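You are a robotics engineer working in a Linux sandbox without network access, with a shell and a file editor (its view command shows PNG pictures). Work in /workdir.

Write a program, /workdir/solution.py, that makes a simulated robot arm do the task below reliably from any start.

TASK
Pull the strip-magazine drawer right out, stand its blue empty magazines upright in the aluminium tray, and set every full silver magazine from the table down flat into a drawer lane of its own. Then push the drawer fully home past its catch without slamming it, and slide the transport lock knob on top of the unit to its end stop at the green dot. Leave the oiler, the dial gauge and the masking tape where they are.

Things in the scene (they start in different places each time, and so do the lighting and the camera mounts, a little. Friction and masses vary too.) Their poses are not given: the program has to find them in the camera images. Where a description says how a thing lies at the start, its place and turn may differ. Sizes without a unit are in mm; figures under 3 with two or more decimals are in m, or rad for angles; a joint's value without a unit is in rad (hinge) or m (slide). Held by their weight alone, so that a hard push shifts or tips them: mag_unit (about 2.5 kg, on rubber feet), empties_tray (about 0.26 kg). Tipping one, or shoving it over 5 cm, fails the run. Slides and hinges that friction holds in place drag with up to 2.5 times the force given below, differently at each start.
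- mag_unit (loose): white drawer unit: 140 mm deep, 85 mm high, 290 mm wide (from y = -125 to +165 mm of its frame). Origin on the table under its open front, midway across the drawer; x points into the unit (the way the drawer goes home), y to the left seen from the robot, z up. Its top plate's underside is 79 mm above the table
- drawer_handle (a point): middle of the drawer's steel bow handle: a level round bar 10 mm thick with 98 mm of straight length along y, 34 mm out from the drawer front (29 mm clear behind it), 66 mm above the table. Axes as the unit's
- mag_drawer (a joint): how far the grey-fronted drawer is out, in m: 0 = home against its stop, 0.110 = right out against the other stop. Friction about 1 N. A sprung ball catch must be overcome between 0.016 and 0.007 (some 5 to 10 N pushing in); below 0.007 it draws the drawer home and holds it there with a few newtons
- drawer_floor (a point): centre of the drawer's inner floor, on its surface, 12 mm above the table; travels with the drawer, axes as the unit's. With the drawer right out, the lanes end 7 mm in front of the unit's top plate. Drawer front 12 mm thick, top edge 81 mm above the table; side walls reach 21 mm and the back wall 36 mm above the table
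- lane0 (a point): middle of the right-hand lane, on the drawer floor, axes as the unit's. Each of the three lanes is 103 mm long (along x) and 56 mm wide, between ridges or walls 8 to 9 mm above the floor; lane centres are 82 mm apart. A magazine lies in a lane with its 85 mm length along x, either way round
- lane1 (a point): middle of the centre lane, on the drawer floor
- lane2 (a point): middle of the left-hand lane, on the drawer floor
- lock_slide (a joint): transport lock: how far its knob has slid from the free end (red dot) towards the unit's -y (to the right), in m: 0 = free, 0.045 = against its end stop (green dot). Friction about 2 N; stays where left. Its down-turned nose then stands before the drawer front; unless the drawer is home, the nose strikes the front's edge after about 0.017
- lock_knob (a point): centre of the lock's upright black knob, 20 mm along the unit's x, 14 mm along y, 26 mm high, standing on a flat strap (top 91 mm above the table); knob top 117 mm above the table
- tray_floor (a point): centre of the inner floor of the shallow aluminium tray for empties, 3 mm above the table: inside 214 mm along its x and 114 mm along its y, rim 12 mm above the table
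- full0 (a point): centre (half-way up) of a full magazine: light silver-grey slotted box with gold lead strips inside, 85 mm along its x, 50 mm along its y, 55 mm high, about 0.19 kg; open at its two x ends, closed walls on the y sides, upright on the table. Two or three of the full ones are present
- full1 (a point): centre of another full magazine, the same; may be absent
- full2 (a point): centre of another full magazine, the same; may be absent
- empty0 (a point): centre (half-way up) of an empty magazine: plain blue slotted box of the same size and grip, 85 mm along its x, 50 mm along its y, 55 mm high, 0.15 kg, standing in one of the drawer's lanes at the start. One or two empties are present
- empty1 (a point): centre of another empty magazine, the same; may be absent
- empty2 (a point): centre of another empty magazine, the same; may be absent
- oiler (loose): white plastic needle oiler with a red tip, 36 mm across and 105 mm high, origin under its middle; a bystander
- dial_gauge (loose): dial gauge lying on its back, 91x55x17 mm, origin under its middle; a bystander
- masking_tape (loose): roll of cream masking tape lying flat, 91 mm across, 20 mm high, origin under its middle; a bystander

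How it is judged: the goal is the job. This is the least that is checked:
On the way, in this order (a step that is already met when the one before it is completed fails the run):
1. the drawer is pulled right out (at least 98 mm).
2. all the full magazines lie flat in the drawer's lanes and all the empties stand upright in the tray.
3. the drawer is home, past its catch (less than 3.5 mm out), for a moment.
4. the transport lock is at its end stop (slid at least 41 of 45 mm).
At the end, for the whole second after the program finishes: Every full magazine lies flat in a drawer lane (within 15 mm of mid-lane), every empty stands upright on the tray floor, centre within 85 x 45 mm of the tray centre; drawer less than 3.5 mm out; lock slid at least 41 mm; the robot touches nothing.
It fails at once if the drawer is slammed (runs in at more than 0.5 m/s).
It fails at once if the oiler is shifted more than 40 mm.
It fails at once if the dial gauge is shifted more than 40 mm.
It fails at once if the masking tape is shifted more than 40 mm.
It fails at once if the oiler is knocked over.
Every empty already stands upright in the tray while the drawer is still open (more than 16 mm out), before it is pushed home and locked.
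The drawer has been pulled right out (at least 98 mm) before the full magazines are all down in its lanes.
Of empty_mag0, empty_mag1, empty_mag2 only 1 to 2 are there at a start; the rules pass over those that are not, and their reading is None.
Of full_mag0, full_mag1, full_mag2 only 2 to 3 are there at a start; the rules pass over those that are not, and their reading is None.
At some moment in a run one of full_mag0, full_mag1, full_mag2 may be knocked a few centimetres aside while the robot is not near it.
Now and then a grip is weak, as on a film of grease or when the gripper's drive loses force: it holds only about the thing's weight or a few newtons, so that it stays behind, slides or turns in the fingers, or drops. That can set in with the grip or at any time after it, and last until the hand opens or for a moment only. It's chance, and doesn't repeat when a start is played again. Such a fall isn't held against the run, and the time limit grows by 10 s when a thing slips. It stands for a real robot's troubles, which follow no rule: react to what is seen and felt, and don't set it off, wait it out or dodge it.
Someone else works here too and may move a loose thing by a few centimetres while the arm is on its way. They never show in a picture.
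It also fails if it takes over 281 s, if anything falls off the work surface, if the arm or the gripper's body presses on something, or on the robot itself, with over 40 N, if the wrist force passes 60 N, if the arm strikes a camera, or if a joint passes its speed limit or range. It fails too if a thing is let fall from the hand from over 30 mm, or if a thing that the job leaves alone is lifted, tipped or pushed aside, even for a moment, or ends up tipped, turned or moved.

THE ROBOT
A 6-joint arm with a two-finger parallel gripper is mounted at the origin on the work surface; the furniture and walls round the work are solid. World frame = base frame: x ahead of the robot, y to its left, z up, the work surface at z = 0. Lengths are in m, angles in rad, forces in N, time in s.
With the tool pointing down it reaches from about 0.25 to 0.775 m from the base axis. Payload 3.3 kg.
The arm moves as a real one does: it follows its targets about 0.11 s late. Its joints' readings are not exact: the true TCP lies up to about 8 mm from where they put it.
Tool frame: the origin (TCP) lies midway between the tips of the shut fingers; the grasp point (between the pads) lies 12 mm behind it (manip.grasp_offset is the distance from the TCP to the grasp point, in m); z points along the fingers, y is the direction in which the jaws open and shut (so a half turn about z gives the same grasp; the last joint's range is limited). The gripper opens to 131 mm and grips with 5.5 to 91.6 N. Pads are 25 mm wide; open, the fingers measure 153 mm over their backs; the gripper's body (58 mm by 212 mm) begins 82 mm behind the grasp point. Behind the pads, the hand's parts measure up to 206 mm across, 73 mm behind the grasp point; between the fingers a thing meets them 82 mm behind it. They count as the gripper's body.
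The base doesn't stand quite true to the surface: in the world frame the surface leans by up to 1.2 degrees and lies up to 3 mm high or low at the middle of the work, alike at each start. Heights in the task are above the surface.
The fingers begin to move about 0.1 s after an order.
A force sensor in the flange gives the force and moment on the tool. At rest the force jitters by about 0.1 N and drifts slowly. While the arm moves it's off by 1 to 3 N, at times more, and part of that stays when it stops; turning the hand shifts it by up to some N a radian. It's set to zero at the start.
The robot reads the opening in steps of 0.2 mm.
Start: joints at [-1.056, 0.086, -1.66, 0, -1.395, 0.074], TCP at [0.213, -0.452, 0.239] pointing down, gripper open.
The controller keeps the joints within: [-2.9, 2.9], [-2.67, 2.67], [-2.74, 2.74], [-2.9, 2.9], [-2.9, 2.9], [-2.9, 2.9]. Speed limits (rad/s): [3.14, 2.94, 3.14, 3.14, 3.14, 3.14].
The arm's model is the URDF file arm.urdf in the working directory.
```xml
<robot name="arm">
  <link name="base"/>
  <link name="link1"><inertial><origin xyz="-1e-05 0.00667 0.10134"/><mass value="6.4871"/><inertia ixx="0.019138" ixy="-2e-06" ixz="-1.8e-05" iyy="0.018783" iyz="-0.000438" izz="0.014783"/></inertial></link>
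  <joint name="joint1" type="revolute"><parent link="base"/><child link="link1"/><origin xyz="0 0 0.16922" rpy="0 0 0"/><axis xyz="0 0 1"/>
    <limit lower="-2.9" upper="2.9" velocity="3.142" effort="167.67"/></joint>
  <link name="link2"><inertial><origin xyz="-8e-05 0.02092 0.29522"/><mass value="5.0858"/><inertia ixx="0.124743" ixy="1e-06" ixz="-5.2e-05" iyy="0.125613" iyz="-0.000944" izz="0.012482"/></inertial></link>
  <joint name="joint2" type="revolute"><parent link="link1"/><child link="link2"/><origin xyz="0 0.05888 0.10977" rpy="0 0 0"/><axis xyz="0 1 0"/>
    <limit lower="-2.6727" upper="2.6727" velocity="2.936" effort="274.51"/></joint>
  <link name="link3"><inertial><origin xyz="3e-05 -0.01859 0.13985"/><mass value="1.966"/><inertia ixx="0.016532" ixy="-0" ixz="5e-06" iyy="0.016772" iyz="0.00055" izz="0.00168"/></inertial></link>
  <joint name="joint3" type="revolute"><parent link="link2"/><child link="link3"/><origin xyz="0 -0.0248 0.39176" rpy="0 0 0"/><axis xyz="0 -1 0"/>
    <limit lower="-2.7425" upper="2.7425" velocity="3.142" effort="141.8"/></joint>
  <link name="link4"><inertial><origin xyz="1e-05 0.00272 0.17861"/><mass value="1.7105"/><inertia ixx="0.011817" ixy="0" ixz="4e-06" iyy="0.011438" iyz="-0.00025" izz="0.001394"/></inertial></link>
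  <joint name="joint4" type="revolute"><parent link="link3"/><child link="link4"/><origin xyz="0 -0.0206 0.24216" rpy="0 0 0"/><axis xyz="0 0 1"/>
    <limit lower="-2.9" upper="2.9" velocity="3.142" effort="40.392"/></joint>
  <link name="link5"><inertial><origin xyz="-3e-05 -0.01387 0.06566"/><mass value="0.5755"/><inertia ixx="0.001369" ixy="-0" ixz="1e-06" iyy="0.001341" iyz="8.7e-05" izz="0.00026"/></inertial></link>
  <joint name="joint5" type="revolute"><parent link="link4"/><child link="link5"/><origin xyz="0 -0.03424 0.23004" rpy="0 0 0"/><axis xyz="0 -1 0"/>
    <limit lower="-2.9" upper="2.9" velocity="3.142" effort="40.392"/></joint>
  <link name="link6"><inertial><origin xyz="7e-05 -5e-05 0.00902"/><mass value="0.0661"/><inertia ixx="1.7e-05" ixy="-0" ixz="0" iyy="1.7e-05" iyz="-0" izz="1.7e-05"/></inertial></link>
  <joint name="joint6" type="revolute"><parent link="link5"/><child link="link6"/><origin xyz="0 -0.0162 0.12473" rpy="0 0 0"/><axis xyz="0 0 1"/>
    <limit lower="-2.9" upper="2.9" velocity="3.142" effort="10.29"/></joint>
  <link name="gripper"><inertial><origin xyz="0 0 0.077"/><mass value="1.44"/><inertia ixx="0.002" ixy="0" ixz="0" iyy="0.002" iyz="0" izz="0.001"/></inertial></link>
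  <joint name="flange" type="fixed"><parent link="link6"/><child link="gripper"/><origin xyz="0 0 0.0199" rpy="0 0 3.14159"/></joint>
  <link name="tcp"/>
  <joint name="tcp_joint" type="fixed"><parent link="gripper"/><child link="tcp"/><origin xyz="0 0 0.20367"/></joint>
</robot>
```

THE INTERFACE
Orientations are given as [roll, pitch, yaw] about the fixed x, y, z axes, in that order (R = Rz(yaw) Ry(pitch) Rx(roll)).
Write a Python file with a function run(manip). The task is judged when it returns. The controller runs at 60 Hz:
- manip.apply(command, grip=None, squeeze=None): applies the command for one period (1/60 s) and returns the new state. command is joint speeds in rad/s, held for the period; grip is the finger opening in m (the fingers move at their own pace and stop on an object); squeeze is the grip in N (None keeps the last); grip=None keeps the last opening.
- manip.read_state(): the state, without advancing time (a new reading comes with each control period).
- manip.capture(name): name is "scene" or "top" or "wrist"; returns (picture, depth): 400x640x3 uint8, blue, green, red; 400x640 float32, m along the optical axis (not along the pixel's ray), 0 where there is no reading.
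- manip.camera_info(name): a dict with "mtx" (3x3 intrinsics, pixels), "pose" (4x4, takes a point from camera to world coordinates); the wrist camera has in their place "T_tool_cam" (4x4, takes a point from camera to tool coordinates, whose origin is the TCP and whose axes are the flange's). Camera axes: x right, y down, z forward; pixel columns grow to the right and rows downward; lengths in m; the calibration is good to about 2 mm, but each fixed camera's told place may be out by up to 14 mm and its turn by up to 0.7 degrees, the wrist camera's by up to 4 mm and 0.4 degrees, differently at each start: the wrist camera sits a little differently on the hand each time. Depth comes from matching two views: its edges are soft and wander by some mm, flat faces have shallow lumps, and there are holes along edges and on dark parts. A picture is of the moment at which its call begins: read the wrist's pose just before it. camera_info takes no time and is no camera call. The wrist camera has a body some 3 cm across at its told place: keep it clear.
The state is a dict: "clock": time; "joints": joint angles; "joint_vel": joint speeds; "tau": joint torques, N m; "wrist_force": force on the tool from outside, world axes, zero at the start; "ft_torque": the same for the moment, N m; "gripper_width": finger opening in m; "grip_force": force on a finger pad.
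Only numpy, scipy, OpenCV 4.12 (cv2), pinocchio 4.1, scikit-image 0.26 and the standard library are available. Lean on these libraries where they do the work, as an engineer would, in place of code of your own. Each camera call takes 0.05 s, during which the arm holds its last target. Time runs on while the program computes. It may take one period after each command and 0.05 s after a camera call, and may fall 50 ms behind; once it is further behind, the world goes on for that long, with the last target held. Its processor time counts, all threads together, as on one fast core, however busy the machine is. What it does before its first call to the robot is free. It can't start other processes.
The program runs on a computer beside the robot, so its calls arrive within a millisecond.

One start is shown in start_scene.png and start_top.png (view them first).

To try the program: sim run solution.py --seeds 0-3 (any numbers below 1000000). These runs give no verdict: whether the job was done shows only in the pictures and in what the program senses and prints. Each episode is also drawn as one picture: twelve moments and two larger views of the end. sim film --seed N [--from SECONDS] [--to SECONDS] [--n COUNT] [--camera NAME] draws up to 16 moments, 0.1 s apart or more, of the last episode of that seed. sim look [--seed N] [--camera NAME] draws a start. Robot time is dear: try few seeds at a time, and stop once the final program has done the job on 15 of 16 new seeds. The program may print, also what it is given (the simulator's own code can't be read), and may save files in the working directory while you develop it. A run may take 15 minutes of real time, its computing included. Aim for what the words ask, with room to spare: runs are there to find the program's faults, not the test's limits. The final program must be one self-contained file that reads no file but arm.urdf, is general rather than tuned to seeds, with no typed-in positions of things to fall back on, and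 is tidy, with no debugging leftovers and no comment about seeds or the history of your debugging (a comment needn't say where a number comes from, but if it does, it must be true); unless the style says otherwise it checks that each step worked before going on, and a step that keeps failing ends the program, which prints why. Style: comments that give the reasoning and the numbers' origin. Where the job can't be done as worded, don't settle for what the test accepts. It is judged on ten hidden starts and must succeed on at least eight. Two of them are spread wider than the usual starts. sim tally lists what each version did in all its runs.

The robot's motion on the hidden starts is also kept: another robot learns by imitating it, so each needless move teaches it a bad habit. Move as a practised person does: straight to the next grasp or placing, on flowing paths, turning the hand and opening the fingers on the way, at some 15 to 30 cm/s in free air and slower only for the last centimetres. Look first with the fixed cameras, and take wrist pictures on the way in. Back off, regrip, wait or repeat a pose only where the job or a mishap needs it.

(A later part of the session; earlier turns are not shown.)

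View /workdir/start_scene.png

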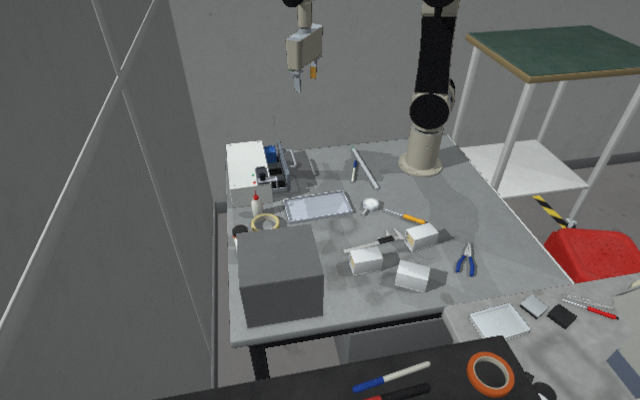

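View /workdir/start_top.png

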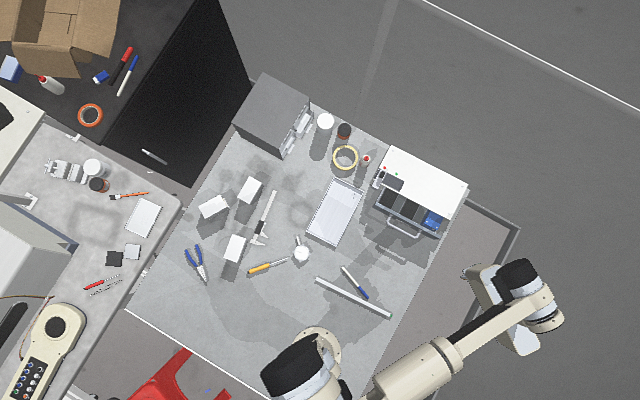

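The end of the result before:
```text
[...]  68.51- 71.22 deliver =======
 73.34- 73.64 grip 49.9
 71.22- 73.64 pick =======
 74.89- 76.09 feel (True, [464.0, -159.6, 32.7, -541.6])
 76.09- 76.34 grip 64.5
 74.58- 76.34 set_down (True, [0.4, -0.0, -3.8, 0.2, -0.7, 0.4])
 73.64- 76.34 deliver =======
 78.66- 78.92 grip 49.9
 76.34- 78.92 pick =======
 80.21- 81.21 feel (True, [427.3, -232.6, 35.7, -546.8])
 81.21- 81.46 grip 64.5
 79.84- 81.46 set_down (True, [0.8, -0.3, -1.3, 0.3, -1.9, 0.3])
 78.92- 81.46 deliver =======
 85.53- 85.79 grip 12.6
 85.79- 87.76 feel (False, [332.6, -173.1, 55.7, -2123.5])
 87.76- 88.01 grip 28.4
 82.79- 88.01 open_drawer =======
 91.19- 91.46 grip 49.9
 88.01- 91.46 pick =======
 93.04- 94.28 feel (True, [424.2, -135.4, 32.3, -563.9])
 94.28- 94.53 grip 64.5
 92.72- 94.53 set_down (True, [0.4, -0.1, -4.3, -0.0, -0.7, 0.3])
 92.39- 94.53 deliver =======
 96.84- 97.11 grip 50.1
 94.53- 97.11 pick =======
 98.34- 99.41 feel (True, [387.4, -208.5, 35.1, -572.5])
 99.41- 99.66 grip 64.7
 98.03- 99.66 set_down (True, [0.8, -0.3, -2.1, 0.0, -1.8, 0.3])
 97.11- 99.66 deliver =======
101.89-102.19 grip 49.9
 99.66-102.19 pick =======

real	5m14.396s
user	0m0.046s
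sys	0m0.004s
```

```bash
cd /workdir; ls -la data; awk '$1+0>21 && $1+0<31 || $1+0>46 && $1+0<59' data/r2270025.txt | cut -c1-250; echo; awk '$1+0>7 && $1+0<11 || $1+0>39 && $1+0<48' data/r2270943.txt| cut -c1-250; echo;  awk '$1+0>28' data/r2268826.txt| cut -c1-250; cat > tr.py <<'E'
import sys,pickle,numpy as np
np.set_printoptions(suppress=True,linewidth=170)
d=pickle.load(open(f'data/{sys.argv[1]}.pkl','rb'));a,b=map(float,sys.argv[2:4]);k=int(sys.argv[4]) if len(sys.argv)>4 else 3
for st,at,h in [l for l in d['log'] if a<l[0]['clock']<b][::k]: print(round(st['clock'],2),(at*1000).round(1),(h[:3,3]*1000).round(1),st['wrist_force'].round(1),round(st['gripper_width']*1000,1),round(st['grip_force'],1))
E
python3 tr.py r2268826 12.2 13.4; python3 tr.py r2268826 31.2 33.9
```

View /workdir/pics/film_13_0.png

```text
total 253784
drwxr-xr-x 2 agent agent     4096 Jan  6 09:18 .
drwxr-xr-x 4 agent agent     4096 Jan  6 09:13 ..
-rw-r--r-- 1 agent agent  7169949 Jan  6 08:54 d0.pkl
-rw-r--r-- 1 agent agent  7169949 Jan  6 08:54 d1.pkl
-rw-r--r-- 1 agent agent  7169949 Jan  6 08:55 d2.pkl
-rw-r--r-- 1 agent agent  7169949 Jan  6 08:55 d3.pkl
-rw-r--r-- 1 agent agent  7169949 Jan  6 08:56 d4.pkl
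-rw-r--r-- 1 agent agent  7169949 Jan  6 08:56 d5.pkl
-rw-r--r-- 1 agent agent  7169949 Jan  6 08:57 d6.pkl
-rw-r--r-- 1 agent agent  7169949 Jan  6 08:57 d7.pkl
-rw-r--r-- 1 agent agent 22004736 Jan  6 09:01 ex.pkl
-rw-r--r-- 1 agent agent 46210376 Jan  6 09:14 r2268826.pkl
-rw-r--r-- 1 agent agent     4477 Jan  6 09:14 r2268826.txt
-rw-r--r-- 1 agent agent 67108864 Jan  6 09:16 r2270025.pkl
-rw-r--r-- 1 agent agent    17206 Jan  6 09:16 r2270025.txt
-rw-r--r-- 1 agent agent 67108864 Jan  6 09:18 r2270943.pkl
-rw-r--r-- 1 agent agent    20708 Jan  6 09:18 r2270943.txt
 21.07- 21.07 see_unit (True, [461.2, -279.6, 6.2, -530.7], np.float64(108.4))
 21.07- 21.07 see_magazines [(np.False_, [453.6, -180.6, 46.2, 2629.7, 4.5, -5.5]), (True, [363.7, -319.8, 45.4, -3668.8, 4.5, -4.5])]
 21.44- 21.54 look (15, [366.2, -322.3, 124.2, -527.5], '')
 21.54- 21.54 see_unit (True, [461.2, -279.3, 7.2, -527.8], np.float64(107.5))
 21.54- 21.54 see_magazines [(True, [362.7, -320.4, 46.0, -3669.6, 8.2, -5.7]), (np.False_, [453.0, -179.1, 46.8, 2616.9, 4.9, -4.7])]
 22.32- 22.62 grip 49.9
 24.52- 24.62 look (16, [471.6, -1.6, 136.8, -472.5], [0.4, 0.0, 5.0, 0.0, 2.0, 0.0])
 24.62- 24.62 see_magazines [(True, [588.9, 26.2, 36.4, 2680.2, 1.2, -4.2]), (np.False_, [456.5, -181.7, 43.5, 2620.2, 2.0, -5.4])]
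 25.02- 25.12 look (17, [500.8, 72.8, 125.8, -490.3], [0.3, 0.0, 5.0, 0.0, 5.3, 0.0])
 25.12- 25.12 see_magazines [(True, [589.9, 25.7, 35.6, 2683.4, -0.0, -3.5])]
 25.26- 25.36 look (18, [497.4, 71.8, 97.2, -479.4], [-0.0, 0.0, 4.9, 0.0, 2.7, 0.0])
 25.36- 25.36 see_magazines [(True, [589.7, 25.1, 35.7, 2686.1, 0.6, -3.7])]
 25.57- 25.68 look (19, [487.3, 73.9, 94.0, -454.0], [0.3, 0.0, 5.0, 0.0, 3.9, 0.0])
 25.68- 25.68 see_magazines [(True, [590.0, 25.3, 35.6, 2692.0, -0.0, -4.6])]
 25.81- 25.91 look (20, [482.2, 78.0, 95.3, -453.9], [0.4, 0.0, 5.0, 0.0, 3.5, 0.0])
 25.91- 25.91 see_magazines [(True, [589.9, 25.7, 35.5, 2687.1, -1.0, -3.6])]
 26.12- 26.23 look (21, [469.6, 83.4, 104.4, -453.0], [-0.3, 0.0, 5.0, 0.0, 4.2, 0.0])
 26.23- 26.23 see_magazines [(True, [589.8, 25.5, 35.4, 2687.6, -2.1, -3.6])]
 26.46- 26.56 look (22, [464.4, 87.2, 127.2, -453.5], [-0.3, 0.0, 5.0, 0.0, 4.5, 0.0])
 26.56- 26.56 see_magazines [(True, [590.1, 26.1, 35.4, 2685.3, 0.7, -4.0]), (np.False_, [543.0, 342.3, 33.0, 1190.0, -0.2, -2.5])]
 26.84- 26.94 look (23, [481.1, 78.5, 93.0, -449.6], [0.3, 0.0, 5.0, 0.0, 5.2, 0.0])
 26.94- 26.94 see_magazines [(True, [589.7, 25.9, 35.5, 2701.2, -0.7, -4.8])]
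 27.34- 27.44 look (24, [468.2, 83.8, 94.7, -454.4], [-0.1, 0.0, 5.0, 0.0, 6.2, 0.0])
 27.44- 27.44 see_magazines [(True, [589.8, 25.7, 35.4, 2686.5, -0.2, -1.8])]
 27.66- 27.76 look (25, [459.2, 88.5, 94.1, -455.4], [-0.2, 0.0, 5.0, 0.0, 2.4, 0.0])
 27.76- 27.76 see_magazines []
 27.99- 28.09 look (26, [469.3, 84.3, 107.4, -447.6], [0.4, 0.0, 5.0, 0.0, 4.7, 0.0])
 28.09- 28.09 see_magazines [(True, [589.7, 25.8, 35.4, 2691.5, 0.5, -4.1])]
 28.32- 28.43 look (27, [502.9, 70.1, 126.1, -451.9], [-0.1, 0.0, 5.0, 0.0, 5.5, 0.0])
 28.43- 28.43 see_magazines [(True, [589.2, 25.6, 35.6, 2681.7, 1.1, -5.0])]
 28.69- 29.52 feel (True, [499.4, 67.8, 30.6, -453.2])
 29.52- 29.77 grip 64.5
 28.43- 29.77 set_down (True, [0.6, 0.0, 0.8, 0.7, -1.2, 0.5])
 27.76- 29.77 deliver =======
 30.52- 33.56 pick =======
 46.76- 47.01 grip 64.5
 47.48- 47.58 look (36, [368.1, -320.8, 87.2, -530.0], '')
 47.58- 47.58 see_unit (True, [457.2, -278.0, 7.1, -529.3], np.float64(107.5))
 47.58- 47.58 see_magazines [(np.False_, [451.9, -178.7, 43.9, 2611.9, 51.4, -6.1]), (np.False_, [370.1, -320.1, 43.2, -3678.9, 51.1, -6.2]), (np.False_, [411.8, -250.1, 43.6, -3674.3, 53.9, -4.9])]
 48.62- 48.73 look (37, [339.5, -234.4, 136.7, 654.2], '')
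 48.73- 48.73 see_unit (True, [454.2, -275.5, 6.6, -524.8], np.float64(107.5))
 49.09- 49.19 look (38, [322.1, -201.2, 129.1, 1038.7], '')
 49.19- 49.19 see_unit (True, [452.4, -274.5, 5.5, -522.9], np.float64(107.5))
 49.94- 50.26 grip 1.5
 50.26- 50.56 grip 28.1
 50.94- 51.04 look (39, [317.2, -197.2, 88.9, 1047.8], '')
 51.04- 51.04 see_unit (False, [452.4, -274.5, 5.5, -522.9], np.float64(107.5))
 51.04- 51.04 see_magazines [(np.False_, [410.2, -248.5, 38.3, -3672.7, 108.4, 2.0]), (np.False_, [449.9, -177.1, 37.9, 2605.8, 107.1, 1.0])]
 52.08- 52.17 look (40, [384.7, -233.9, 136.3, -118.2], '')
 52.17- 52.17 see_unit (True, [452.8, -276.5, 6.2, -524.8], np.float64(107.5))
 52.17- 52.17 see_magazines [(np.False_, [409.1, -248.8, 38.9, -3658.7, 109.0, 0.9]), (np.False_, [368.4, -319.0, 38.6, -3674.4, 109.5, -4.7]), (np.False_, [449.1, -177.0, 38.9, 2609.9, 109.6, -3.0])]
 52.59- 52.69 look (41, [412.2, -250.8, 122.5, -517.8], '')
 52.69- 52.69 see_unit (True, [452.8, -275.2, 6.0, -526.7], np.float64(107.5))
 52.69- 52.69 see_magazines [(np.False_, [368.1, -319.4, 38.7, -3668.7, 110.4, -5.4]), (np.False_, [448.9, -177.8, 39.1, 2611.6, 112.2, -2.0]), (np.False_, [409.4, -249.7, 39.0, -3665.4, 112.7, -3.6])]
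 53.48- 53.77 grip 49.9
 51.04- 53.77 pick =======
 54.34- 54.44 look (42, [407.9, -250.1, 99.7, -527.1], [-0.2, 0.0, 5.0, 0.0, 1.9, 0.0])
 54.44- 54.44 see_unit (True, [460.1, -279.1, 6.6, -535.7], np.float64(107.5))
 54.58- 54.67 look (43, [408.4, -249.7, 133.5, -529.9], [-0.3, 0.0, 5.0, 0.0, 3.7, 0.0])
 54.67- 54.67 see_unit (True, [461.7, -280.5, 6.0, -524.6], np.float64(107.5))
 55.09- 56.01 feel (True, [414.1, -252.8, 40.6, -524.7])
 56.01- 56.26 grip 64.5
 54.67- 56.26 set_down (True, [0.8, -0.3, -0.2, -0.0, -1.9, 0.3])
 53.77- 56.26 deliver =======
 56.94- 57.04 look (44, [425.2, -239.0, 125.9, -534.9], '')
 57.04- 57.04 see_unit (True, [456.4, -277.5, 5.8, -521.9], np.float64(107.5))
 57.04- 57.04 see_magazines [(np.False_, [450.5, -178.3, 40.8, 2634.0, 83.6, -4.8]), (np.False_, [369.3, -319.9, 40.2, -3688.1, 82.1, -5.7]), (np.False_, [412.0, -250.9, 40.8, -3673.7, 83.3, -6.5])]
 57.44- 57.54 look (45, [452.9, -181.1, 121.7, -509.4], '')
 57.54- 57.54 see_unit (True, [454.1, -276.7, 5.2, -517.4], np.float64(107.5))
 57.54- 57.54 see_magazines [(np.False_, [449.7, -177.9, 38.8, 2629.2, 104.6, -2.3]), (np.False_, [411.6, -251.0, 39.0, -3654.9, 102.8, -3.8]), (np.False_, [357.9, -319.2, 37.4, -3668.9, 102.3, -3.1]), (True, [585.1, 24.4, 37.9, 2633.6, 3.1, -0.8])]
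 58.34- 58.64 grip 49.9
 56.26- 58.64 pick =======
 58.64- 61.09 deliver =======

  7.17-  7.28 look (6, [472.5, -166.5, 121.9, -549.3], '')
  7.28-  7.28 see_unit (True, [476.5, -263.1, 1.7, -552.1], np.float64(105.7))
  7.28-  7.28 see_magazines [(True, [470.6, -164.1, 40.8, 2623.9, -1.0, 6.0])]
  8.11-  8.41 grip 49.9
  9.74-  9.79 look (7, [470.2, -164.5, 189.6, -518.2], '')
  9.79-  9.79 see_magazines []
  8.88-  9.79 recover =======
  9.79-  9.89 look (8, [470.2, -164.3, 189.7, -518.0], '')
  9.89-  9.89 see_unit (True, [477.9, -263.9, 1.8, -543.7], np.float64(110.0))
  9.89-  9.89 see_magazines [(True, [468.9, -164.4, 40.8, 2614.8, -1.1, 9.6])]
 10.39- 10.49 look (9, [470.4, -163.3, 133.7, -525.9], '')
 10.49- 10.49 see_unit (True, [477.5, -264.5, 1.7, -541.5], np.float64(109.6))
 10.49- 10.49 see_magazines [(True, [470.0, -164.2, 40.8, 2625.0, 0.3, 7.3])]
  9.79- 11.57 pick =======
 39.91- 40.16 grip 64.5
 40.66- 40.76 look (25, [383.7, -301.9, 89.5, -545.5], '')
 40.76- 40.76 see_unit (True, [468.9, -259.1, 2.0, -541.8], np.float64(109.6))
 40.76- 40.76 see_magazines [(np.False_, [424.8, -231.0, 34.6, 2604.3, 106.3, 7.0]), (np.False_, [467.5, -160.1, 34.1, 2603.0, 105.4, 7.5]), (np.False_, [382.9, -301.3, 35.2, -3674.3, 106.9, 7.3])]
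 40.76- 40.86 look (26, [384.4, -302.4, 110.1, -545.5], '')
 40.86- 40.86 see_unit (True, [472.1, -259.0, 2.1, -547.6], np.float64(109.6))
 40.86- 40.86 see_magazines [(np.False_, [383.5, -301.2, 36.8, -3670.3, 83.0, 8.7]), (np.False_, [425.8, -231.7, 36.3, 2615.8, 84.2, 7.3]), (np.False_, [468.0, -160.9, 35.7, 2585.9, 84.4, 7.2])]
 41.14- 41.24 look (27, [384.9, -301.7, 121.4, -531.4], '')
 41.24- 41.24 see_unit (True, [470.7, -258.2, 2.0, -550.3], np.float64(109.6))
 41.24- 41.24 see_magazines [(np.False_, [424.5, -230.8, 35.7, 2599.4, 87.6, 10.0]), (np.False_, [466.5, -160.4, 35.1, 2610.9, 89.8, 8.7]), (np.False_, [382.9, -301.6, 36.4, -3675.8, 89.4, 8.8])]
 42.02- 42.33 grip 49.9
 40.76- 42.33 pick =======
 42.91- 43.01 look (28, [381.1, -302.0, 100.6, -536.2], [-0.9, 0.0, 4.1, 0.0, -13.5, -0.0])
 43.01- 43.01 see_unit (True, [474.4, -260.6, 1.8, -549.5], np.float64(109.6))
 43.14- 43.24 look (29, [380.8, -301.5, 132.6, -546.4], [-2.7, 0.0, -1.5, 0.0, -17.3, -0.0])
 43.24- 43.24 see_unit (True, [477.0, -262.2, 2.3, -549.1], np.float64(109.6))
 43.69- 44.62 feel (True, [387.5, -303.6, 43.2, -549.2])
 44.62- 44.88 grip 64.5
 43.24- 44.88 set_down (True, [0.7, -0.4, -0.4, -0.1, -1.8, 0.1])
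 42.33- 44.88 deliver =======
 45.56- 45.66 look (30, [399.2, -289.8, 127.9, -558.7], '')
 45.66- 45.66 see_unit (True, [473.1, -259.5, 2.5, -543.5], np.float64(109.6))
 45.66- 45.66 see_magazines [(np.False_, [382.7, -300.6, 37.1, -3691.7, 77.8, 3.0]), (np.False_, [466.5, -159.4, 35.9, 2608.1, 77.0, 6.3]), (np.False_, [423.6, -229.9, 36.4, 2595.9, 77.0, 8.6])]
 46.04- 46.14 look (31, [425.7, -232.3, 121.8, -549.1], '')
 46.14- 46.14 see_unit (True, [469.9, -258.4, 2.2, -542.0], np.float64(109.6))
 46.14- 46.14 see_magazines [(np.False_, [464.2, -159.0, 33.7, 2603.2, 103.0, 8.5]), (np.False_, [381.5, -300.1, 35.1, -3718.3, 102.4, 6.3]), (np.False_, [422.4, -229.7, 34.4, 2593.2, 105.4, 4.8])]
 47.08- 47.38 grip 49.9
 44.88- 47.38 pick =======
 47.98- 48.08 look (32, [421.0, -230.4, 101.9, -546.4], [-0.2, 0.0, 5.1, 0.0, 3.6, 0.0])
 47.38- 49.84 deliver =======

 28.52- 28.62 look (17, [433.3, -241.3, 86.8, -449.1], '')
 28.62- 28.62 see_unit (True, [488.4, -266.8, 3.3, -447.8], np.float64(44.3))
 28.62- 28.62 see_magazines []
 29.63- 29.73 look (18, [371.5, -213.9, 136.9, 689.4], '')
 29.73- 29.73 see_unit (True, [488.4, -263.7, 3.8, -450.1], np.float64(108.6))
 30.10- 30.20 look (19, [350.2, -199.7, 129.7, 1110.6], '')
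 30.20- 30.20 see_unit (True, [487.5, -263.2, 3.5, -450.9], np.float64(109.0))
 30.95- 31.23 grip 9.4
 31.23- 32.85 feel (False, [446.0, -243.1, 58.6, 1121.0])
 32.95- 33.22 grip 28.4
 28.03- 33.22 close_drawer =======
 34.68- 34.78 look (20, [518.1, -189.6, 150.8, 1116.8], '')
 34.78- 34.78 see_unit (True, [475.6, -257.0, 1.9, -504.9], np.float64(-0.4))
 34.78- 34.78 aim_at_knob [0.03319845 0.14307132]
 35.03- 35.13 look (21, [573.6, -149.8, 147.3, 1075.7], '')
 35.13- 35.13 see_unit (False, [475.6, -257.0, 1.9, -504.9], np.float64(-0.4))
 35.13- 35.13 aim_at_knob [0.03494577 0.14315005]
 35.77- 36.07 grip 20.0
 36.07- 37.70 feel (True, [557.2, -185.6, 101.1, 1070.0])
 37.70- 37.97 grip 40.2
 38.62- 38.67 look (22, [558.1, -186.7, 159.2, 1068.8], '')
 38.67- 38.67 see_unit (True, [488.3, -267.9, 1.3, -452.0], np.float64(-0.4))
 38.67- 38.67 aim_at_knob [0.0262951  0.10455873]
 33.73- 38.67 lock =======
12.22 [ 517.    27.    26.  -453.8   -5.2    0. ] [517.5  27.7  28.2] [ 1.9  2.8 -1.1] 50.1 19.9
12.27 [ 517.    27.    25.4 -453.8   -5.2    0. ] [517.4  27.7  27.4] [-0.4  3.2 12.8] 50.1 19.9
12.32 [ 517.5   27.7   27.3 -453.7   -5.8    1.3] [517.5  27.7  27.3] [ 0.3  4.6 19.4] 50.1 19.9
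12.37 [ 517.5   27.7   27.3 -453.7   -5.8    1.3] [517.5  27.7  27.3] [ 0.3  4.6 19.1] 50.1 19.9
12.42 [ 517.5   27.7   27.3 -453.7   -5.8    1.3] [517.4  27.6  27.1] [3.1 2.6 2.6] 55.1 0.0
12.47 [ 517.5   27.7   27.3 -453.7   -5.8    1.3] [517.4  27.7  27.1] [2.4 2.7 1.7] 62.0 0.0
12.52 [ 517.5   27.7   27.3 -453.7   -5.8    1.3] [517.4  27.7  27.1] [1.7 2.8 1.3] 64.7 0.0
12.57 [ 517.5   27.7   27.5 -453.7   -5.8    1.3] [517.4  27.7  27.1] [1.8 2.6 0.9] 65.5 0.0
12.62 [ 517.5   27.7   28.7 -453.7   -5.8    1.3] [517.4  27.7  27.1] [1.7 2.7 0.9] 65.9 0.0
12.67 [ 517.5   27.7   31.7 -453.7   -5.8    1.3] [517.4  27.7  27.1] [1.5 2.8 0.7] 66.0 0.0
12.72 [ 517.5   27.7   36.7 -453.7   -5.8    1.3] [517.4  27.7  27.1] [1.9 2.7 0. ] 66.0 0.0
12.77 [ 517.5   27.7   43.7 -453.7   -5.8    1.3] [516.8  27.6  28. ] [ 1.4  2.3 -1.1] 66.0 0.0
12.82 [ 516.2   27.5   28.7 -453.7   -3.5   -0.3] [515.   27.2  30.9] [1.  2.4 3.1] 66.0 0.0
12.87 [ 516.2   27.5   28.7 -453.7   -3.5   -0.3] [515.4  27.3  32.8] [ 1.1  2.6 -1.3] 66.0 0.0
12.92 [ 516.2   27.5   28.7 -453.7   -3.5   -0.3] [515.9  27.3  32.5] [ 1.4  2.5 -0.3] 66.0 0.0
12.97 [ 516.2   27.5   28.7 -453.7   -3.5   -0.3] [516.8  27.5  32. ] [ 1.8  2.7 -0. ] 66.0 0.0
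13.02 [ 516.2   27.5   28.7 -453.7   -3.5   -0.3] [517.1  27.5  31.4] [1.7 2.1 0.2] 66.0 0.0
13.07 [ 516.2   27.5   28.7 -453.7   -3.5   -0.3] [517.2  27.5  31. ] [1.8 2.4 0.3] 66.0 0.0
13.12 [ 516.2   27.5   28.7 -453.7   -3.5   -0.3] [517.2  27.6  30.7] [1.8 2.6 0.2] 66.0 0.0
13.17 [ 516.2   27.5   28.7 -453.7   -3.5   -0.3] [517.2  27.6  30.4] [1.5 2.8 0.4] 66.0 0.0
13.22 [ 516.2   27.5   28.7 -453.7   -3.5   -0.3] [517.2  27.6  30.2] [1.8 2.2 0.6] 66.0 0.0
13.27 [ 516.2   27.5   28.7 -453.7   -3.5   -0.3] [517.2  27.6  30. ] [1.7 2.9 0.2] 66.0 0.0
13.32 [ 516.2   27.5   28.9 -453.7   -3.5   -0.3] [517.1  27.6  29.9] [1.6 2.8 0.4] 66.0 0.0
13.37 [ 516.2   27.5   30.1 -453.7   -3.5   -0.3] [517.1  27.6  29.8] [1.9 2.6 0.4] 66.0 0.0
31.22 [ 347.9 -195.6   58.  1119.9    0.     0. ] [ 348.4 -195.7   58.1] [-2.3  8.7  0.1] 9.4 20.0
31.27 [ 348.  -195.7   58.  1119.9    0.     0. ] [ 348.4 -195.6   58. ] [-2.4  8.7  1.3] 9.4 20.0
31.32 [ 348.4 -195.9   58.  1119.9    0.     0. ] [ 348.4 -195.6   58. ] [-2.2  8.9  1.3] 9.4 20.0
31.37 [ 349.6 -196.5   58.  1119.9    0.     0. ] [ 348.4 -195.6   58. ] [-2.2  9.   0.9] 9.4 20.0
31.42 [ 351.9 -197.6   58.  1119.9    0.     0. ] [ 348.4 -195.6   58. ] [-1.8  8.6  1.9] 9.4 20.0
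31.47 [ 355.4 -199.3   58.  1119.9    0.     0. ] [ 348.4 -195.6   57.6] [-5.   9.3  1.4] 9.4 20.0
31.52 [ 359.9 -201.4   58.  1119.9    0.     0. ] [ 349.5 -196.1   57.3] [-7.   7.4  1.8] 9.4 20.0
31.57 [ 365.  -203.9   58.  1119.9    0.     0. ] [ 352.5 -197.5   57.3] [-8.9  2.3  2.2] 9.4 20.0
31.62 [ 370.4 -206.5   58.  1119.9    0.     0. ] [ 357.3 -199.5   57.6] [-7.8  2.7  2.3] 9.4 20.0
31.67 [ 375.8 -209.2   58.  1119.9    0.     0. ] [ 362.9 -202.    57.8] [-7.2  2.3  2.6] 9.4 20.0
31.72 [ 381.2 -211.8   58.  1119.9    0.     0. ] [ 368.7 -204.6   57.9] [-8.1  1.6  4.3] 9.4 20.0
31.77 [ 386.6 -214.4   58.  1119.9    0.     0. ] [ 374.6 -207.3   57.9] [-7.2  0.8  4.5] 9.4 20.0
31.82 [ 392.  -217.    58.  1119.9    0.     0. ] [ 380.1 -210.    57.9] [-8.3  0.9  6.2] 9.4 20.0
31.87 [ 397.4 -219.6   58.  1119.9    0.     0. ] [ 385.4 -212.6   57.9] [-8.1  0.8  6.8] 9.4 20.0
31.92 [ 402.8 -222.2   58.  1119.9    0.     0. ] [ 390.9 -215.4   58. ] [-7.8  0.8  7.2] 9.4 20.0
31.97 [ 408.2 -224.8   58.  1119.9    0.     0. ] [ 396.3 -218.1   58.1] [-8.7  0.7  8.6] 9.4 20.0
32.02 [ 413.5 -227.4   58.  1119.9    0.     0. ] [ 401.8 -220.9   58.3] [-8.7 -0.3  7.2] 9.4 20.0
32.07 [ 418.3 -229.7   58.  1119.9    0.     0. ] [ 407.2 -223.6   58.3] [-8.5 -0.8  7.5] 9.4 20.0
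32.12 [ 422.5 -231.8   58.  1119.9    0.     0. ] [ 412.5 -226.3   58.4] [-8.3 -1.   8.2] 9.4 20.0
32.17 [ 425.9 -233.4   58.  1119.9    0.     0. ] [ 417.6 -228.8   58.4] [-8.3 -1.3  9.4] 9.4 20.0
32.22 [ 428.6 -234.7   58.  1119.9    0.     0. ] [ 422.1 -231.1   58.4] [-8.5 -1.9  9.7] 9.4 20.0
32.27 [ 430.7 -235.7   58.  1119.9    0.     0. ] [ 426.  -233.1   58.4] [-8.6 -1.8 10.3] 9.4 20.0
32.32 [ 432.6 -236.6   58.  1119.9    0.     0. ] [ 429.1 -234.7   58.5] [-8.7 -1.9 10.1] 9.4 20.0
32.37 [ 434.4 -237.5   58.  1119.9    0.     0. ] [ 431.5 -235.9   58.5] [-8.4 -1.6  9.8] 9.4 20.0
32.42 [ 436.2 -238.4   58.  1119.9    0.     0. ] [ 433.4 -236.8   58.5] [-12.1   0.3  12.3] 9.4 20.0
32.47 [ 438.  -239.2   58.  1119.9    0.     0. ] [ 434.2 -237.3   58.4] [-16.5   4.2  18.2] 9.4 20.0
32.52 [ 439.8 -240.1   58.  1119.9    0.     0. ] [ 434.7 -237.5   58.4] [-17.7   4.3  18.9] 9.4 20.0
32.57 [ 441.5 -240.9   58.  1119.9    0.     0. ] [ 436.  -238.2   58.4] [-15.2   1.8  17. ] 9.4 20.0
32.62 [ 442.9 -241.6   58.  1119.9    0.     0. ] [ 438.2 -239.2   58.5] [-14.5   0.8  13.8] 9.4 20.0
32.67 [ 444.  -242.2   58.  1119.9    0.     0. ] [ 440.3 -240.3   58.5] [-13.2  -0.2  13.5] 9.4 20.0
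32.72 [ 444.7 -242.5   58.  1119.9    0.     0. ] [ 442.4 -241.4   58.6] [-8.5 -2.5  8.9] 9.4 20.0
32.77 [ 445.1 -242.7   58.  1119.9    0.     0. ] [ 444.  -242.2   58.6] [-7.5 -3.5  8.3] 9.4 20.0
32.82 [ 445.2 -242.7   58.  1119.9    0.     0. ] [ 445.2 -242.8   58.6] [-6.4 -1.5  8.1] 9.4 20.0
32.87 [ 445.2 -242.7   58.  1119.9    0.     0. ] [ 446.  -243.1   58.6] [-5.4 -3.2  6.8] 9.4 20.0
32.92 [ 445.2 -242.7   58.  1119.9    0.     0. ] [ 446.3 -243.2   58.6] [-4.8 -2.3  6.6] 9.4 20.0
32.97 [ 445.2 -242.7   58.  1119.9    0.     0. ] [ 446.4 -243.3   58.6] [-5.1 -2.   6.7] 9.4 20.0
33.02 [ 445.2 -242.7   58.  1119.9    0.     0. ] [ 446.4 -243.3   58.6] [-5.1 -2.2  6.7] 9.4 20.0
33.07 [ 445.2 -242.7   58.  1119.9    0.     0. ] [ 446.4 -243.3   58.6] [-0.3  8.   0.8] 10.2 0.0
33.12 [ 445.2 -242.7   58.  1119.9    0.     0. ] [ 446.5 -242.8   58.5] [-1.8  9.2 -0.6] 17.3 0.0
33.17 [ 445.2 -242.7   58.  1119.9    0.     0. ] [ 446.6 -242.5   58.3] [-2.   7.6 -0. ] 25.4 0.0
33.22 [ 445.2 -242.7   58.  1119.9    0.     0. ] [ 446.5 -242.4   58.2] [-1.8  7.8  0. ] 28.4 0.0
33.27 [ 446.5 -242.4   58.2 1120.7   -0.2   -3. ] [ 446.5 -242.4   58.2] [-1.6  7.7 -0.2] 29.4 0.0
33.32 [ 446.5 -242.4   58.2 1120.7   -0.2   -3. ] [ 446.5 -242.4   58.1] [-1.6  7.8 -0.2] 29.7 0.0
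33.37 [ 446.5 -242.4   58.2 1120.7   -0.2   -3. ] [ 446.5 -242.4   58.2] [-1.7  7.7  0.2] 29.9 0.0
33.42 [ 446.5 -242.4   58.2 1120.7   -0.2   -3. ] [ 446.5 -242.4   58.2] [-1.7  7.7  0.1] 29.9 0.0
33.47 [ 446.5 -242.4   58.2 1120.7   -0.2   -3. ] [ 446.5 -242.4   58.2] [-1.7  7.8  0.3] 30.1 0.0
33.52 [ 446.5 -242.4   58.2 1120.7   -0.2   -3. ] [ 446.5 -242.4   58.2] [-1.6  7.8  0. ] 30.1 0.0
33.57 [ 446.5 -242.4   58.2 1120.7   -0.2   -3. ] [ 446.5 -242.4   58.2] [-1.9  7.8  0.3] 30.1 0.0
33.62 [ 446.5 -242.4   58.2 1120.7   -0.2   -3. ] [ 446.5 -242.4   58.2] [-1.7  7.7  0.2] 30.1 0.0
33.67 [ 446.5 -242.4   58.2 1120.7   -0.2   -3. ] [ 446.5 -242.4   58.2] [-1.6  7.7 -0.1] 30.1 0.0
33.72 [ 446.5 -242.4   58.2 1120.7   -0.2   -3. ] [ 446.5 -242.4   58.1] [-1.4  7.7  0.1] 30.1 0.0
33.77 [ 446.5 -242.4   58.2 1120.7   -0.2   -3. ] [ 446.5 -242.4   58.2] [-1.6  7.9  0.2] 30.1 0.0
33.82 [ 446.5 -242.4   59.  1120.7   -0.2   -3. ] [ 446.5 -242.4   58.2] [-1.6  7.9  0.1] 30.1 0.0
33.87 [ 446.5 -242.4   61.3 1120.7   -0.2   -3. ] [ 446.5 -242.4   58.1] [-1.9  7.8 -0.3] 30.1 0.0
```

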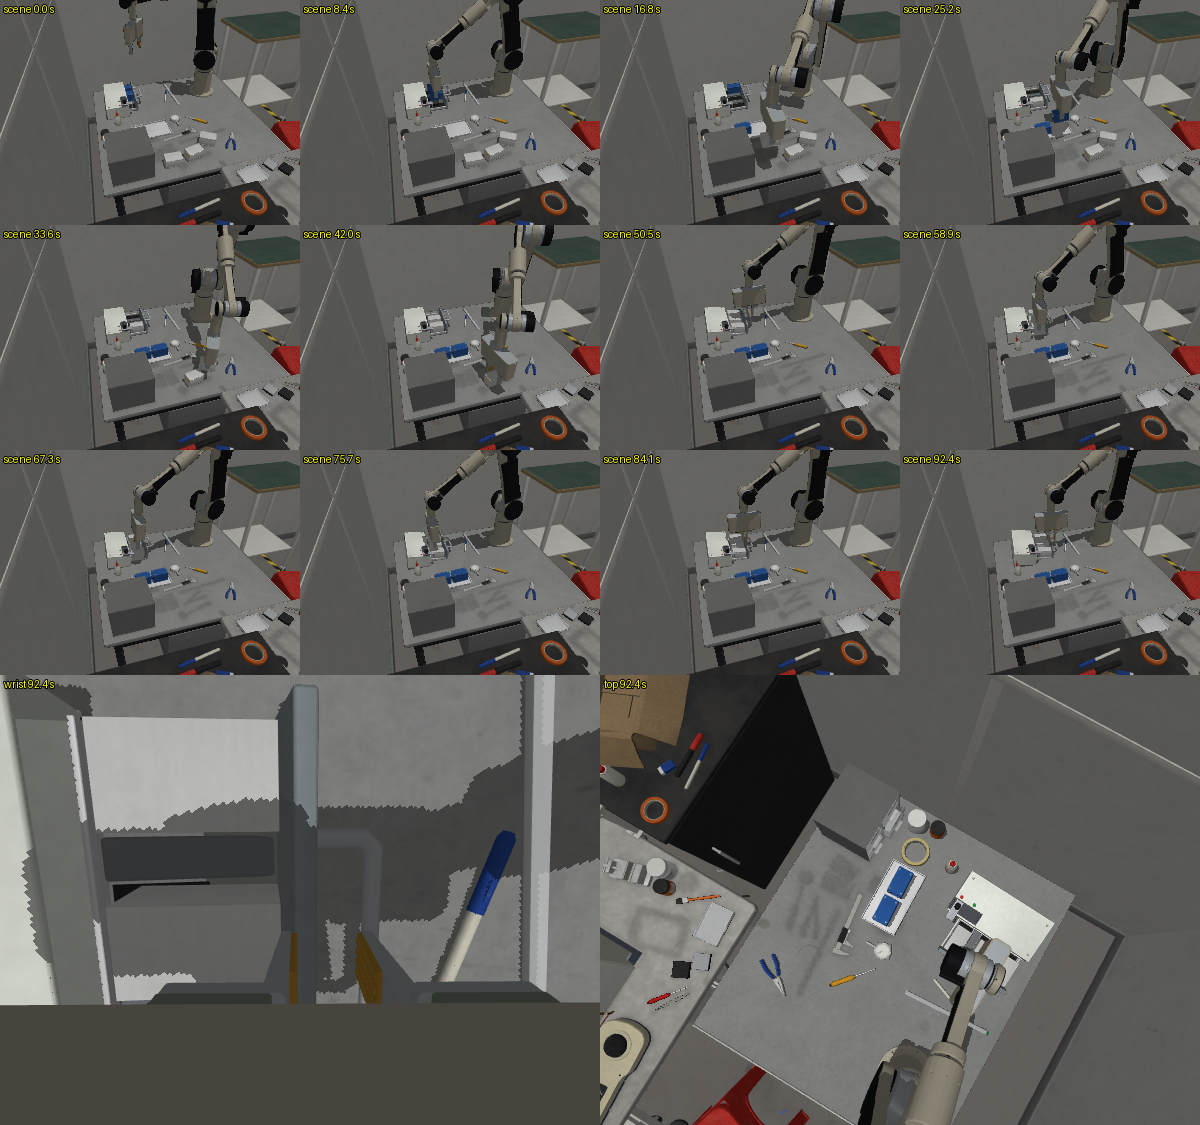

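```bash
cd /workdir; sim film --seed 0 --from 45.8 --to 48.8 --n 6 --camera scene;  sim film --seed 2 --from 39.4 --to 41.2 --n 12 --camera wrist; sim tally; ls -t pics | head -3
```

```text
picture: /workdir/pics/part_0_0.png
picture: /workdir/pics/part_1_2.png
version 1, cap.py: 1 runs, on seeds 0; peak wrist force 0 N, highest fall 0 mm, largest shift of a thing to be left alone 0 mm
version 2, cap.py: 7 runs, on seeds 1-7; peak wrist force 0 N, highest fall 0 mm, largest shift of a thing to be left alone 0 mm
version 3, explore.py: 1 runs, on seeds 0; peak wrist force 2 N, highest fall 0 mm, largest shift of a thing to be left alone 0 mm
version 4, dev.py: 1 runs, on seeds 0; peak wrist force 11 N, highest fall 0 mm, largest shift of a thing to be left alone 0 mm
version 5, dev.py: 3 runs, on seeds 0-2; peak wrist force 25 N, highest fall 1 mm, largest shift of a thing to be left alone 0 mm
The program as it stands hasn't run.
part_1_2.png
part_0_0.png
film_13_2.png
```

View /workdir/pics/part_0_0.png

View /workdir/pics/part_1_2.png

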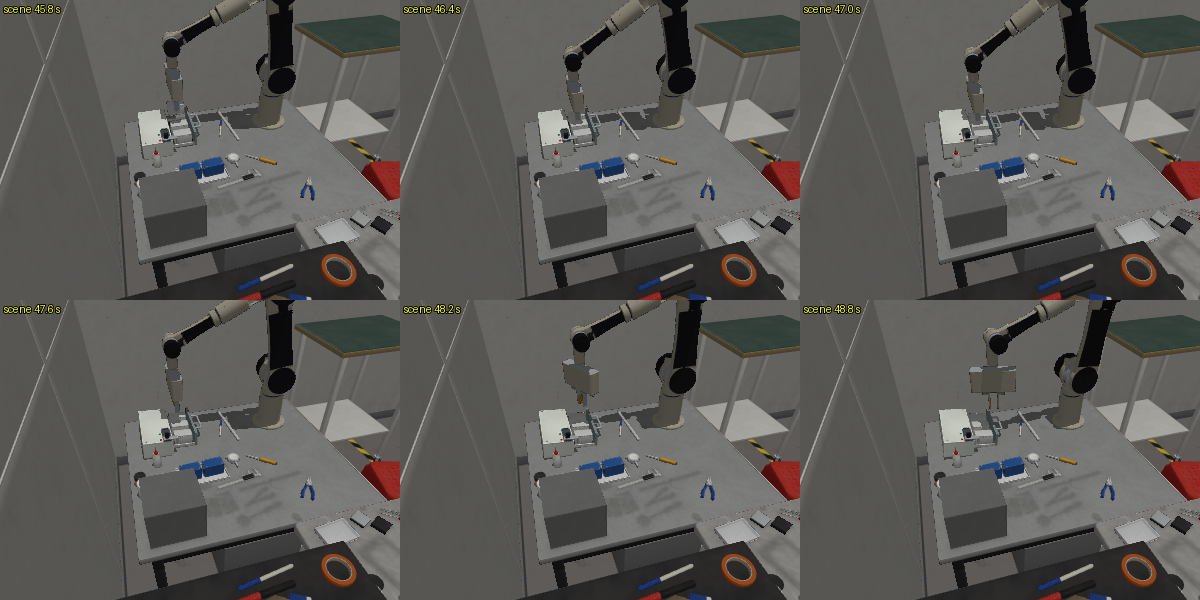

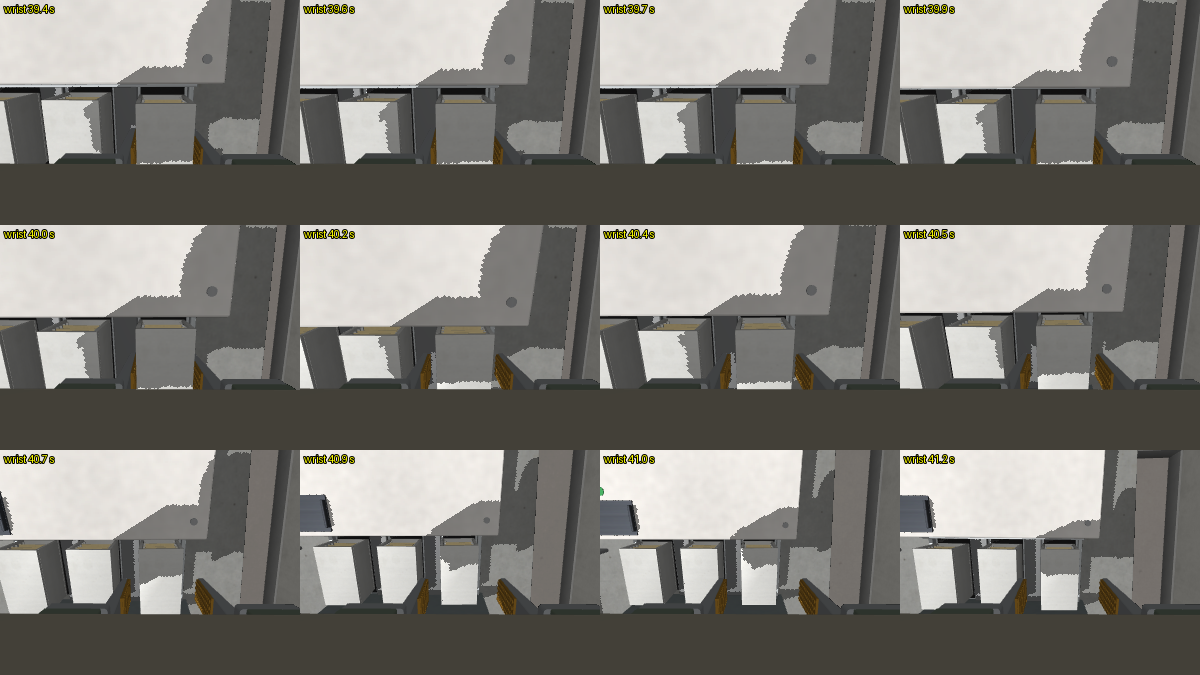

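```bash
cd /workdir; cat > t3.py <<'E'
import pickle,numpy as np
np.set_printoptions(suppress=True,linewidth=170)
def get(n):
    u=pickle._Unpickler(open(f'data/{n}.pkl','rb'))
    try: return u.load()['log']
    except Exception:
        for o in u.memo.values():
            if isinstance(o,list) and len(o)>1000: return o
for n,ts in (('r2268826',(19.45,27.78)),('r2270025',(19.76,37.74,46.76)),('r2270943',(21.88,29.84,39.91))):
    L=get(n)
    for t in ts:
        r=[l for l in L if t-.45<l[0]['clock']<t+.3][::2]
        print(n,t);print('  z',np.array([l[2][2,3]*1000 for l in r]).round(1));print('  f',np.array([l[0]['wrist_force'][2] for l in r]).round(1))
L=get('r2270943')
for st,at,h in [l for l in L if 8.3<l[0]['clock']<9.1][::2]: print(round(st['clock'],2),(h[:3,3]*1000).round(1),st['wrist_force'].round(1),round(st['gripper_width']*1000,1),round(st['grip_force'],1))
for st,at,h in [l for l in L if 42.3<l[0]['clock']<43.4][::3]: print(round(st['clock'],2),(h[:3,3]*1000).round(1),st['wrist_force'].round(1),round(st['gripper_width']*1000,1),round(st['grip_force'],1))
E
python3 t3.py; grep -E 'see_mag' data/r2270025.txt | awk '$1+0>37 && $1+0<48'|cut -c1-250;  grep -E 'see_' data/r2270943.txt | awk '$1+0>28 && $1+0<41'|cut -c1-250
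```

```text
r2268826 19.45
  z [46.4 45.2 44.3 43.4 42.5 41.6 40.8 40.  39.3 38.6 38.1 37.6 37.2 36.8 36.6 36.4 36.4 36.4 36.4 36.4 36.4 36.4]
  f [-1.8 -1.8 -1.3 -1.5 -1.6 -1.2 -1.3 -0.9 -1.6 -1.5 -1.5 -1.4  0.3  4.6  6.6  6.5  8.1 -0.4 -0.3  0.6  0.2  0.1]
r2268826 27.78
  z [47.2 46.  45.  44.1 43.2 42.4 41.5 40.7 40.  39.4 38.8 38.4 37.9 37.5 37.2 37.  36.9 36.9 36.9 36.9 36.9 36.9 36.9]
  f [-2.4 -2.1 -2.1 -2.  -2.2 -2.  -2.  -2.1 -2.  -2.1 -1.7 -2.  -2.   3.3  3.9  5.4  4.6  0.2  1.   0.1  0.3  0.6  0.6]
r2270025 19.76
  z [50.7 49.3 48.1 47.2 46.3 45.5 44.7 43.9 43.2 42.5 41.9 41.4 40.9 40.6 40.3 40.2 40.2 40.2 40.2 40.2 40.2 40.2 40.2]
  f [-3.  -3.4 -2.4 -2.2 -1.9 -2.1 -2.1 -1.9 -2.3 -2.2 -1.9 -2.  -0.7  6.4  5.4  3.9  4.5 -0.   0.1  0.7  0.4  0.3  0.4]
r2270025 37.74
  z [50.  49.  48.1 47.2 46.3 45.4 44.7 43.9 43.3 42.8 42.3 41.8 41.4 41.  40.7 40.4 40.3 40.3 40.3 40.3 40.3 40.3 40.3]
  f [-2.2 -2.  -1.8 -2.  -1.9 -1.7 -2.2 -2.1 -2.1 -2.  -2.2 -1.8 -1.9  3.9  3.2  3.2  2.6  0.1  0.7  0.3  0.2  0.3  0.4]
r2270025 46.76
  z [49.1 48.2 47.4 46.5 45.7 45.  44.4 43.9 43.4 42.9 42.5 42.1 41.7 41.3 41.  40.8 40.8 40.8 40.8 40.8 40.8 40.8 40.8]
  f [-1.4 -1.5 -1.2 -1.9 -1.8 -1.7 -1.7 -1.1 -0.9 -1.2 -0.8 -1.  -1.3  6.3  5.   2.3  0.1  0.7  0.3  0.4  0.2  0.2  0.1]
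r2270943 21.88
  z [42.9 42.  41.2 40.3 39.6 39.  38.5 38.  37.5 37.1 36.7 36.3 35.9 35.6 35.4 35.2 35.2 35.1 35.2 35.2 35.1 35.2 35.2]
  f [-1.8 -1.4 -1.6 -1.8 -2.  -1.9 -1.6 -1.5 -1.3 -1.6 -1.5 -0.1  2.9  5.7  6.7  5.7  8.8 -0.3 -0.7  0.3  0.3 -0.2  0.4]
r2270943 29.84
  z [44.  43.2 42.3 41.5 40.7 40.  39.3 38.8 38.3 37.9 37.4 37.  36.6 36.3 36.  35.8 35.8 35.7 35.7 35.7 35.7 35.7 35.7]
  f [-2.1 -2.  -2.1 -2.2 -2.2 -1.7 -1.9 -2.4 -2.2 -2.2 -1.7 -2.2  3.2  3.1  6.4  6.8  4.7  0.1  0.7  0.1 -0.1  0.3  0.2]
r2270943 39.91
  z [44.3 43.4 42.6 41.7 40.9 40.2 39.6 39.  38.5 38.1 37.7 37.3 36.9 36.6 36.4 36.2 36.1 36.1 36.1 36.1 36.1 36.1 36.1]
  f [-2.2 -2.4 -2.1 -2.4 -2.2 -2.3 -2.5 -2.1 -2.3 -2.1 -1.9  1.1  1.9  3.1  3.3  0.3 -2.1  0.5  0.5 -0.1  0.   0.3 -0. ]
8.31 [ 470.9 -163.9   35.9] [-0.  1. -0.] 59.5 0.0
8.34 [ 470.9 -163.9   35.9] [-0.1  0.8  0.2] 52.4 0.0
8.38 [ 470.9 -163.9   35.9] [-0.   1.4  0.4] 49.9 19.9
8.41 [ 470.9 -163.9   35.9] [0.2 0.7 0.8] 49.9 19.9
8.44 [ 470.9 -163.9   35.9] [0.2 0.5 0.5] 49.9 19.9
8.47 [ 470.9 -163.9   35.9] [0.2 0.8 0.5] 49.9 19.9
8.51 [ 470.9 -163.9   35.9] [-0.1  0.6  0.2] 49.9 19.9
8.54 [ 470.9 -163.9   35.9] [0.1 0.9 0.6] 49.9 19.9
8.57 [ 470.9 -163.9   35.9] [ 0.3  1.  -0.2] 49.9 11.2
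8.61 [ 470.9 -163.9   35.9] [ 0.6  0.3 -1.3] 50.1 4.8
8.64 [ 470.8 -163.9   36.4] [ 1.7  0.1 -1.5] 50.1 3.8
8.68 [ 469.9 -163.7   37.6] [ 0.7  1.5 -2. ] 50.1 3.6
8.71 [ 468.5 -163.4   39.8] [ 0.1  0.9 -3.3] 50.1 3.5
8.74 [ 467.4 -163.2   43.4] [ 0.4  1.1 -3. ] 50.1 3.5
8.78 [ 467.  -163.2   48.2] [ 0.   0.6 -1.9] 50.1 3.5
8.81 [ 467.3 -163.4   54.2] [ 0.1  0.  -1.1] 49.9 3.5
8.84 [ 467.9 -163.7   60.7] [-0.2  0.7 -0.4] 49.9 3.5
8.88 [ 468.4 -164.    67.6] [ 0.6  0.4 -0.8] 39.8 0.0
8.91 [ 468.9 -164.2   74.6] [-0.1  0.6 -0.1] 24.2 0.0
8.94 [ 469.2 -164.4   81.7] [-0.1  0.8 -0.4] 12.1 0.0
8.97 [ 469.4 -164.6   88.6] [0.5 0.4 0. ] 6.0 0.0
9.01 [ 469.5 -164.8   95.4] [-0.7  0.9 -0.1] 8.6 0.0
9.04 [ 469.6 -164.9  102.2] [0.2 0.6 0. ] 13.9 0.0
9.07 [ 469.5 -165.   108.9] [-0.2  0.5 -0.2] 20.5 0.0
42.31 [ 383.5 -302.    31.5] [0.  1.5 1. ] 49.9 20.0
42.36 [ 383.5 -302.    31.5] [0.2 1.4 1.1] 49.9 20.0
42.41 [ 383.5 -302.    31.5] [0.2 1.2 1. ] 49.9 20.0
42.46 [ 383.5 -302.    31.5] [0.2 1.6 0.9] 49.9 20.0
42.51 [ 383.5 -302.    31.5] [-0.3  0.9 -2.3] 49.9 20.0
42.56 [ 383.4 -302.    32.2] [ 1.3  0.3 -3.1] 49.9 20.0
42.61 [ 381.8 -301.    34.2] [ 0.1  0.2 -5.1] 49.9 20.0
42.66 [ 379.9 -299.9   38.8] [-0.8  0.4 -5.1] 49.9 20.0
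42.71 [ 379.5 -299.8   46.3] [-0.8  0.7 -3.7] 49.9 20.0
42.76 [ 380.1 -300.4   55.8] [-0.5  1.2 -2.7] 49.9 20.0
42.81 [ 380.8 -301.    66.1] [ 0.3  0.6 -2.9] 49.9 20.0
42.86 [ 381.2 -301.5   76.7] [ 0.5  0.4 -2.4] 49.9 20.0
42.91 [ 381.4 -301.9   87.1] [ 0.8  0.7 -1.9] 49.9 20.0
42.96 [ 381.3 -302.    97.2] [ 0.7  0.1 -2.8] 49.9 20.0
43.06 [ 379.3 -301.3  117.2] [-0.2  1.  -1.6] 49.9 16.9
43.11 [ 379.6 -301.5  125. ] [-1.3  1.1 -0.5] 49.9 20.0
43.16 [ 379.5 -300.9  130.6] [-1.   1.   0.8] 49.9 20.0
43.26 [ 380.8 -301.5  132.6] [ 1.7  0.2 -1.3] 49.9 20.0
43.31 [ 383.2 -302.4  126.7] [ 0.7  0.1 -2.9] 49.9 20.0
43.36 [ 382.3 -301.4  123.1] [ 0.   0.9 -3.6] 49.9 20.0
 40.58- 40.58 see_magazines [(np.False_, [521.7, 333.5, 31.3, 2854.1, 2.8, -2.4]), (True, [501.3, 69.1, 33.9, 2694.0, -0.6, -2.7]), (True, [568.5, 17.9, 33.8, 1127.7, -4.2, 2.8])]
 41.09- 41.09 see_magazines [(np.False_, [521.9, 332.4, 30.8, 2842.3, 0.6, -3.2])]
 47.58- 47.58 see_magazines [(np.False_, [451.9, -178.7, 43.9, 2611.9, 51.4, -6.1]), (np.False_, [370.1, -320.1, 43.2, -3678.9, 51.1, -6.2]), (np.False_, [411.8, -250.1, 43.6, -3674.3, 53.9, -4.9])]
 28.19- 28.19 see_unit (False, [477.1, -263.7, 1.8, -549.0], np.float64(109.6))
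 28.54- 28.54 see_unit (True, [477.5, -263.7, 2.1, -544.6], np.float64(109.6))
 33.01- 33.01 see_magazines []
 33.54- 33.54 see_magazines [(np.False_, [454.3, 428.4, 25.5, 2475.2, -3.2, 7.7])]
 33.92- 33.92 see_magazines [(np.False_, [454.7, 427.8, 25.4, 2475.5, -3.2, 10.9])]
 38.19- 38.19 see_unit (True, [476.6, -264.4, 2.1, -537.2], np.float64(109.6))
 38.54- 38.54 see_unit (True, [477.3, -262.8, 2.4, -545.2], np.float64(109.6))
 40.76- 40.76 see_unit (True, [468.9, -259.1, 2.0, -541.8], np.float64(109.6))
 40.76- 40.76 see_magazines [(np.False_, [424.8, -231.0, 34.6, 2604.3, 106.3, 7.0]), (np.False_, [467.5, -160.1, 34.1, 2603.0, 105.4, 7.5]), (np.False_, [382.9, -301.3, 35.2, -3674.3, 106.9, 7.3])]
 40.86- 40.86 see_unit (True, [472.1, -259.0, 2.1, -547.6], np.float64(109.6))
 40.86- 40.86 see_magazines [(np.False_, [383.5, -301.2, 36.8, -3670.3, 83.0, 8.7]), (np.False_, [425.8, -231.7, 36.3, 2615.8, 84.2, 7.3]), (np.False_, [468.0, -160.9, 35.7, 2585.9, 84.4, 7.2])]
```

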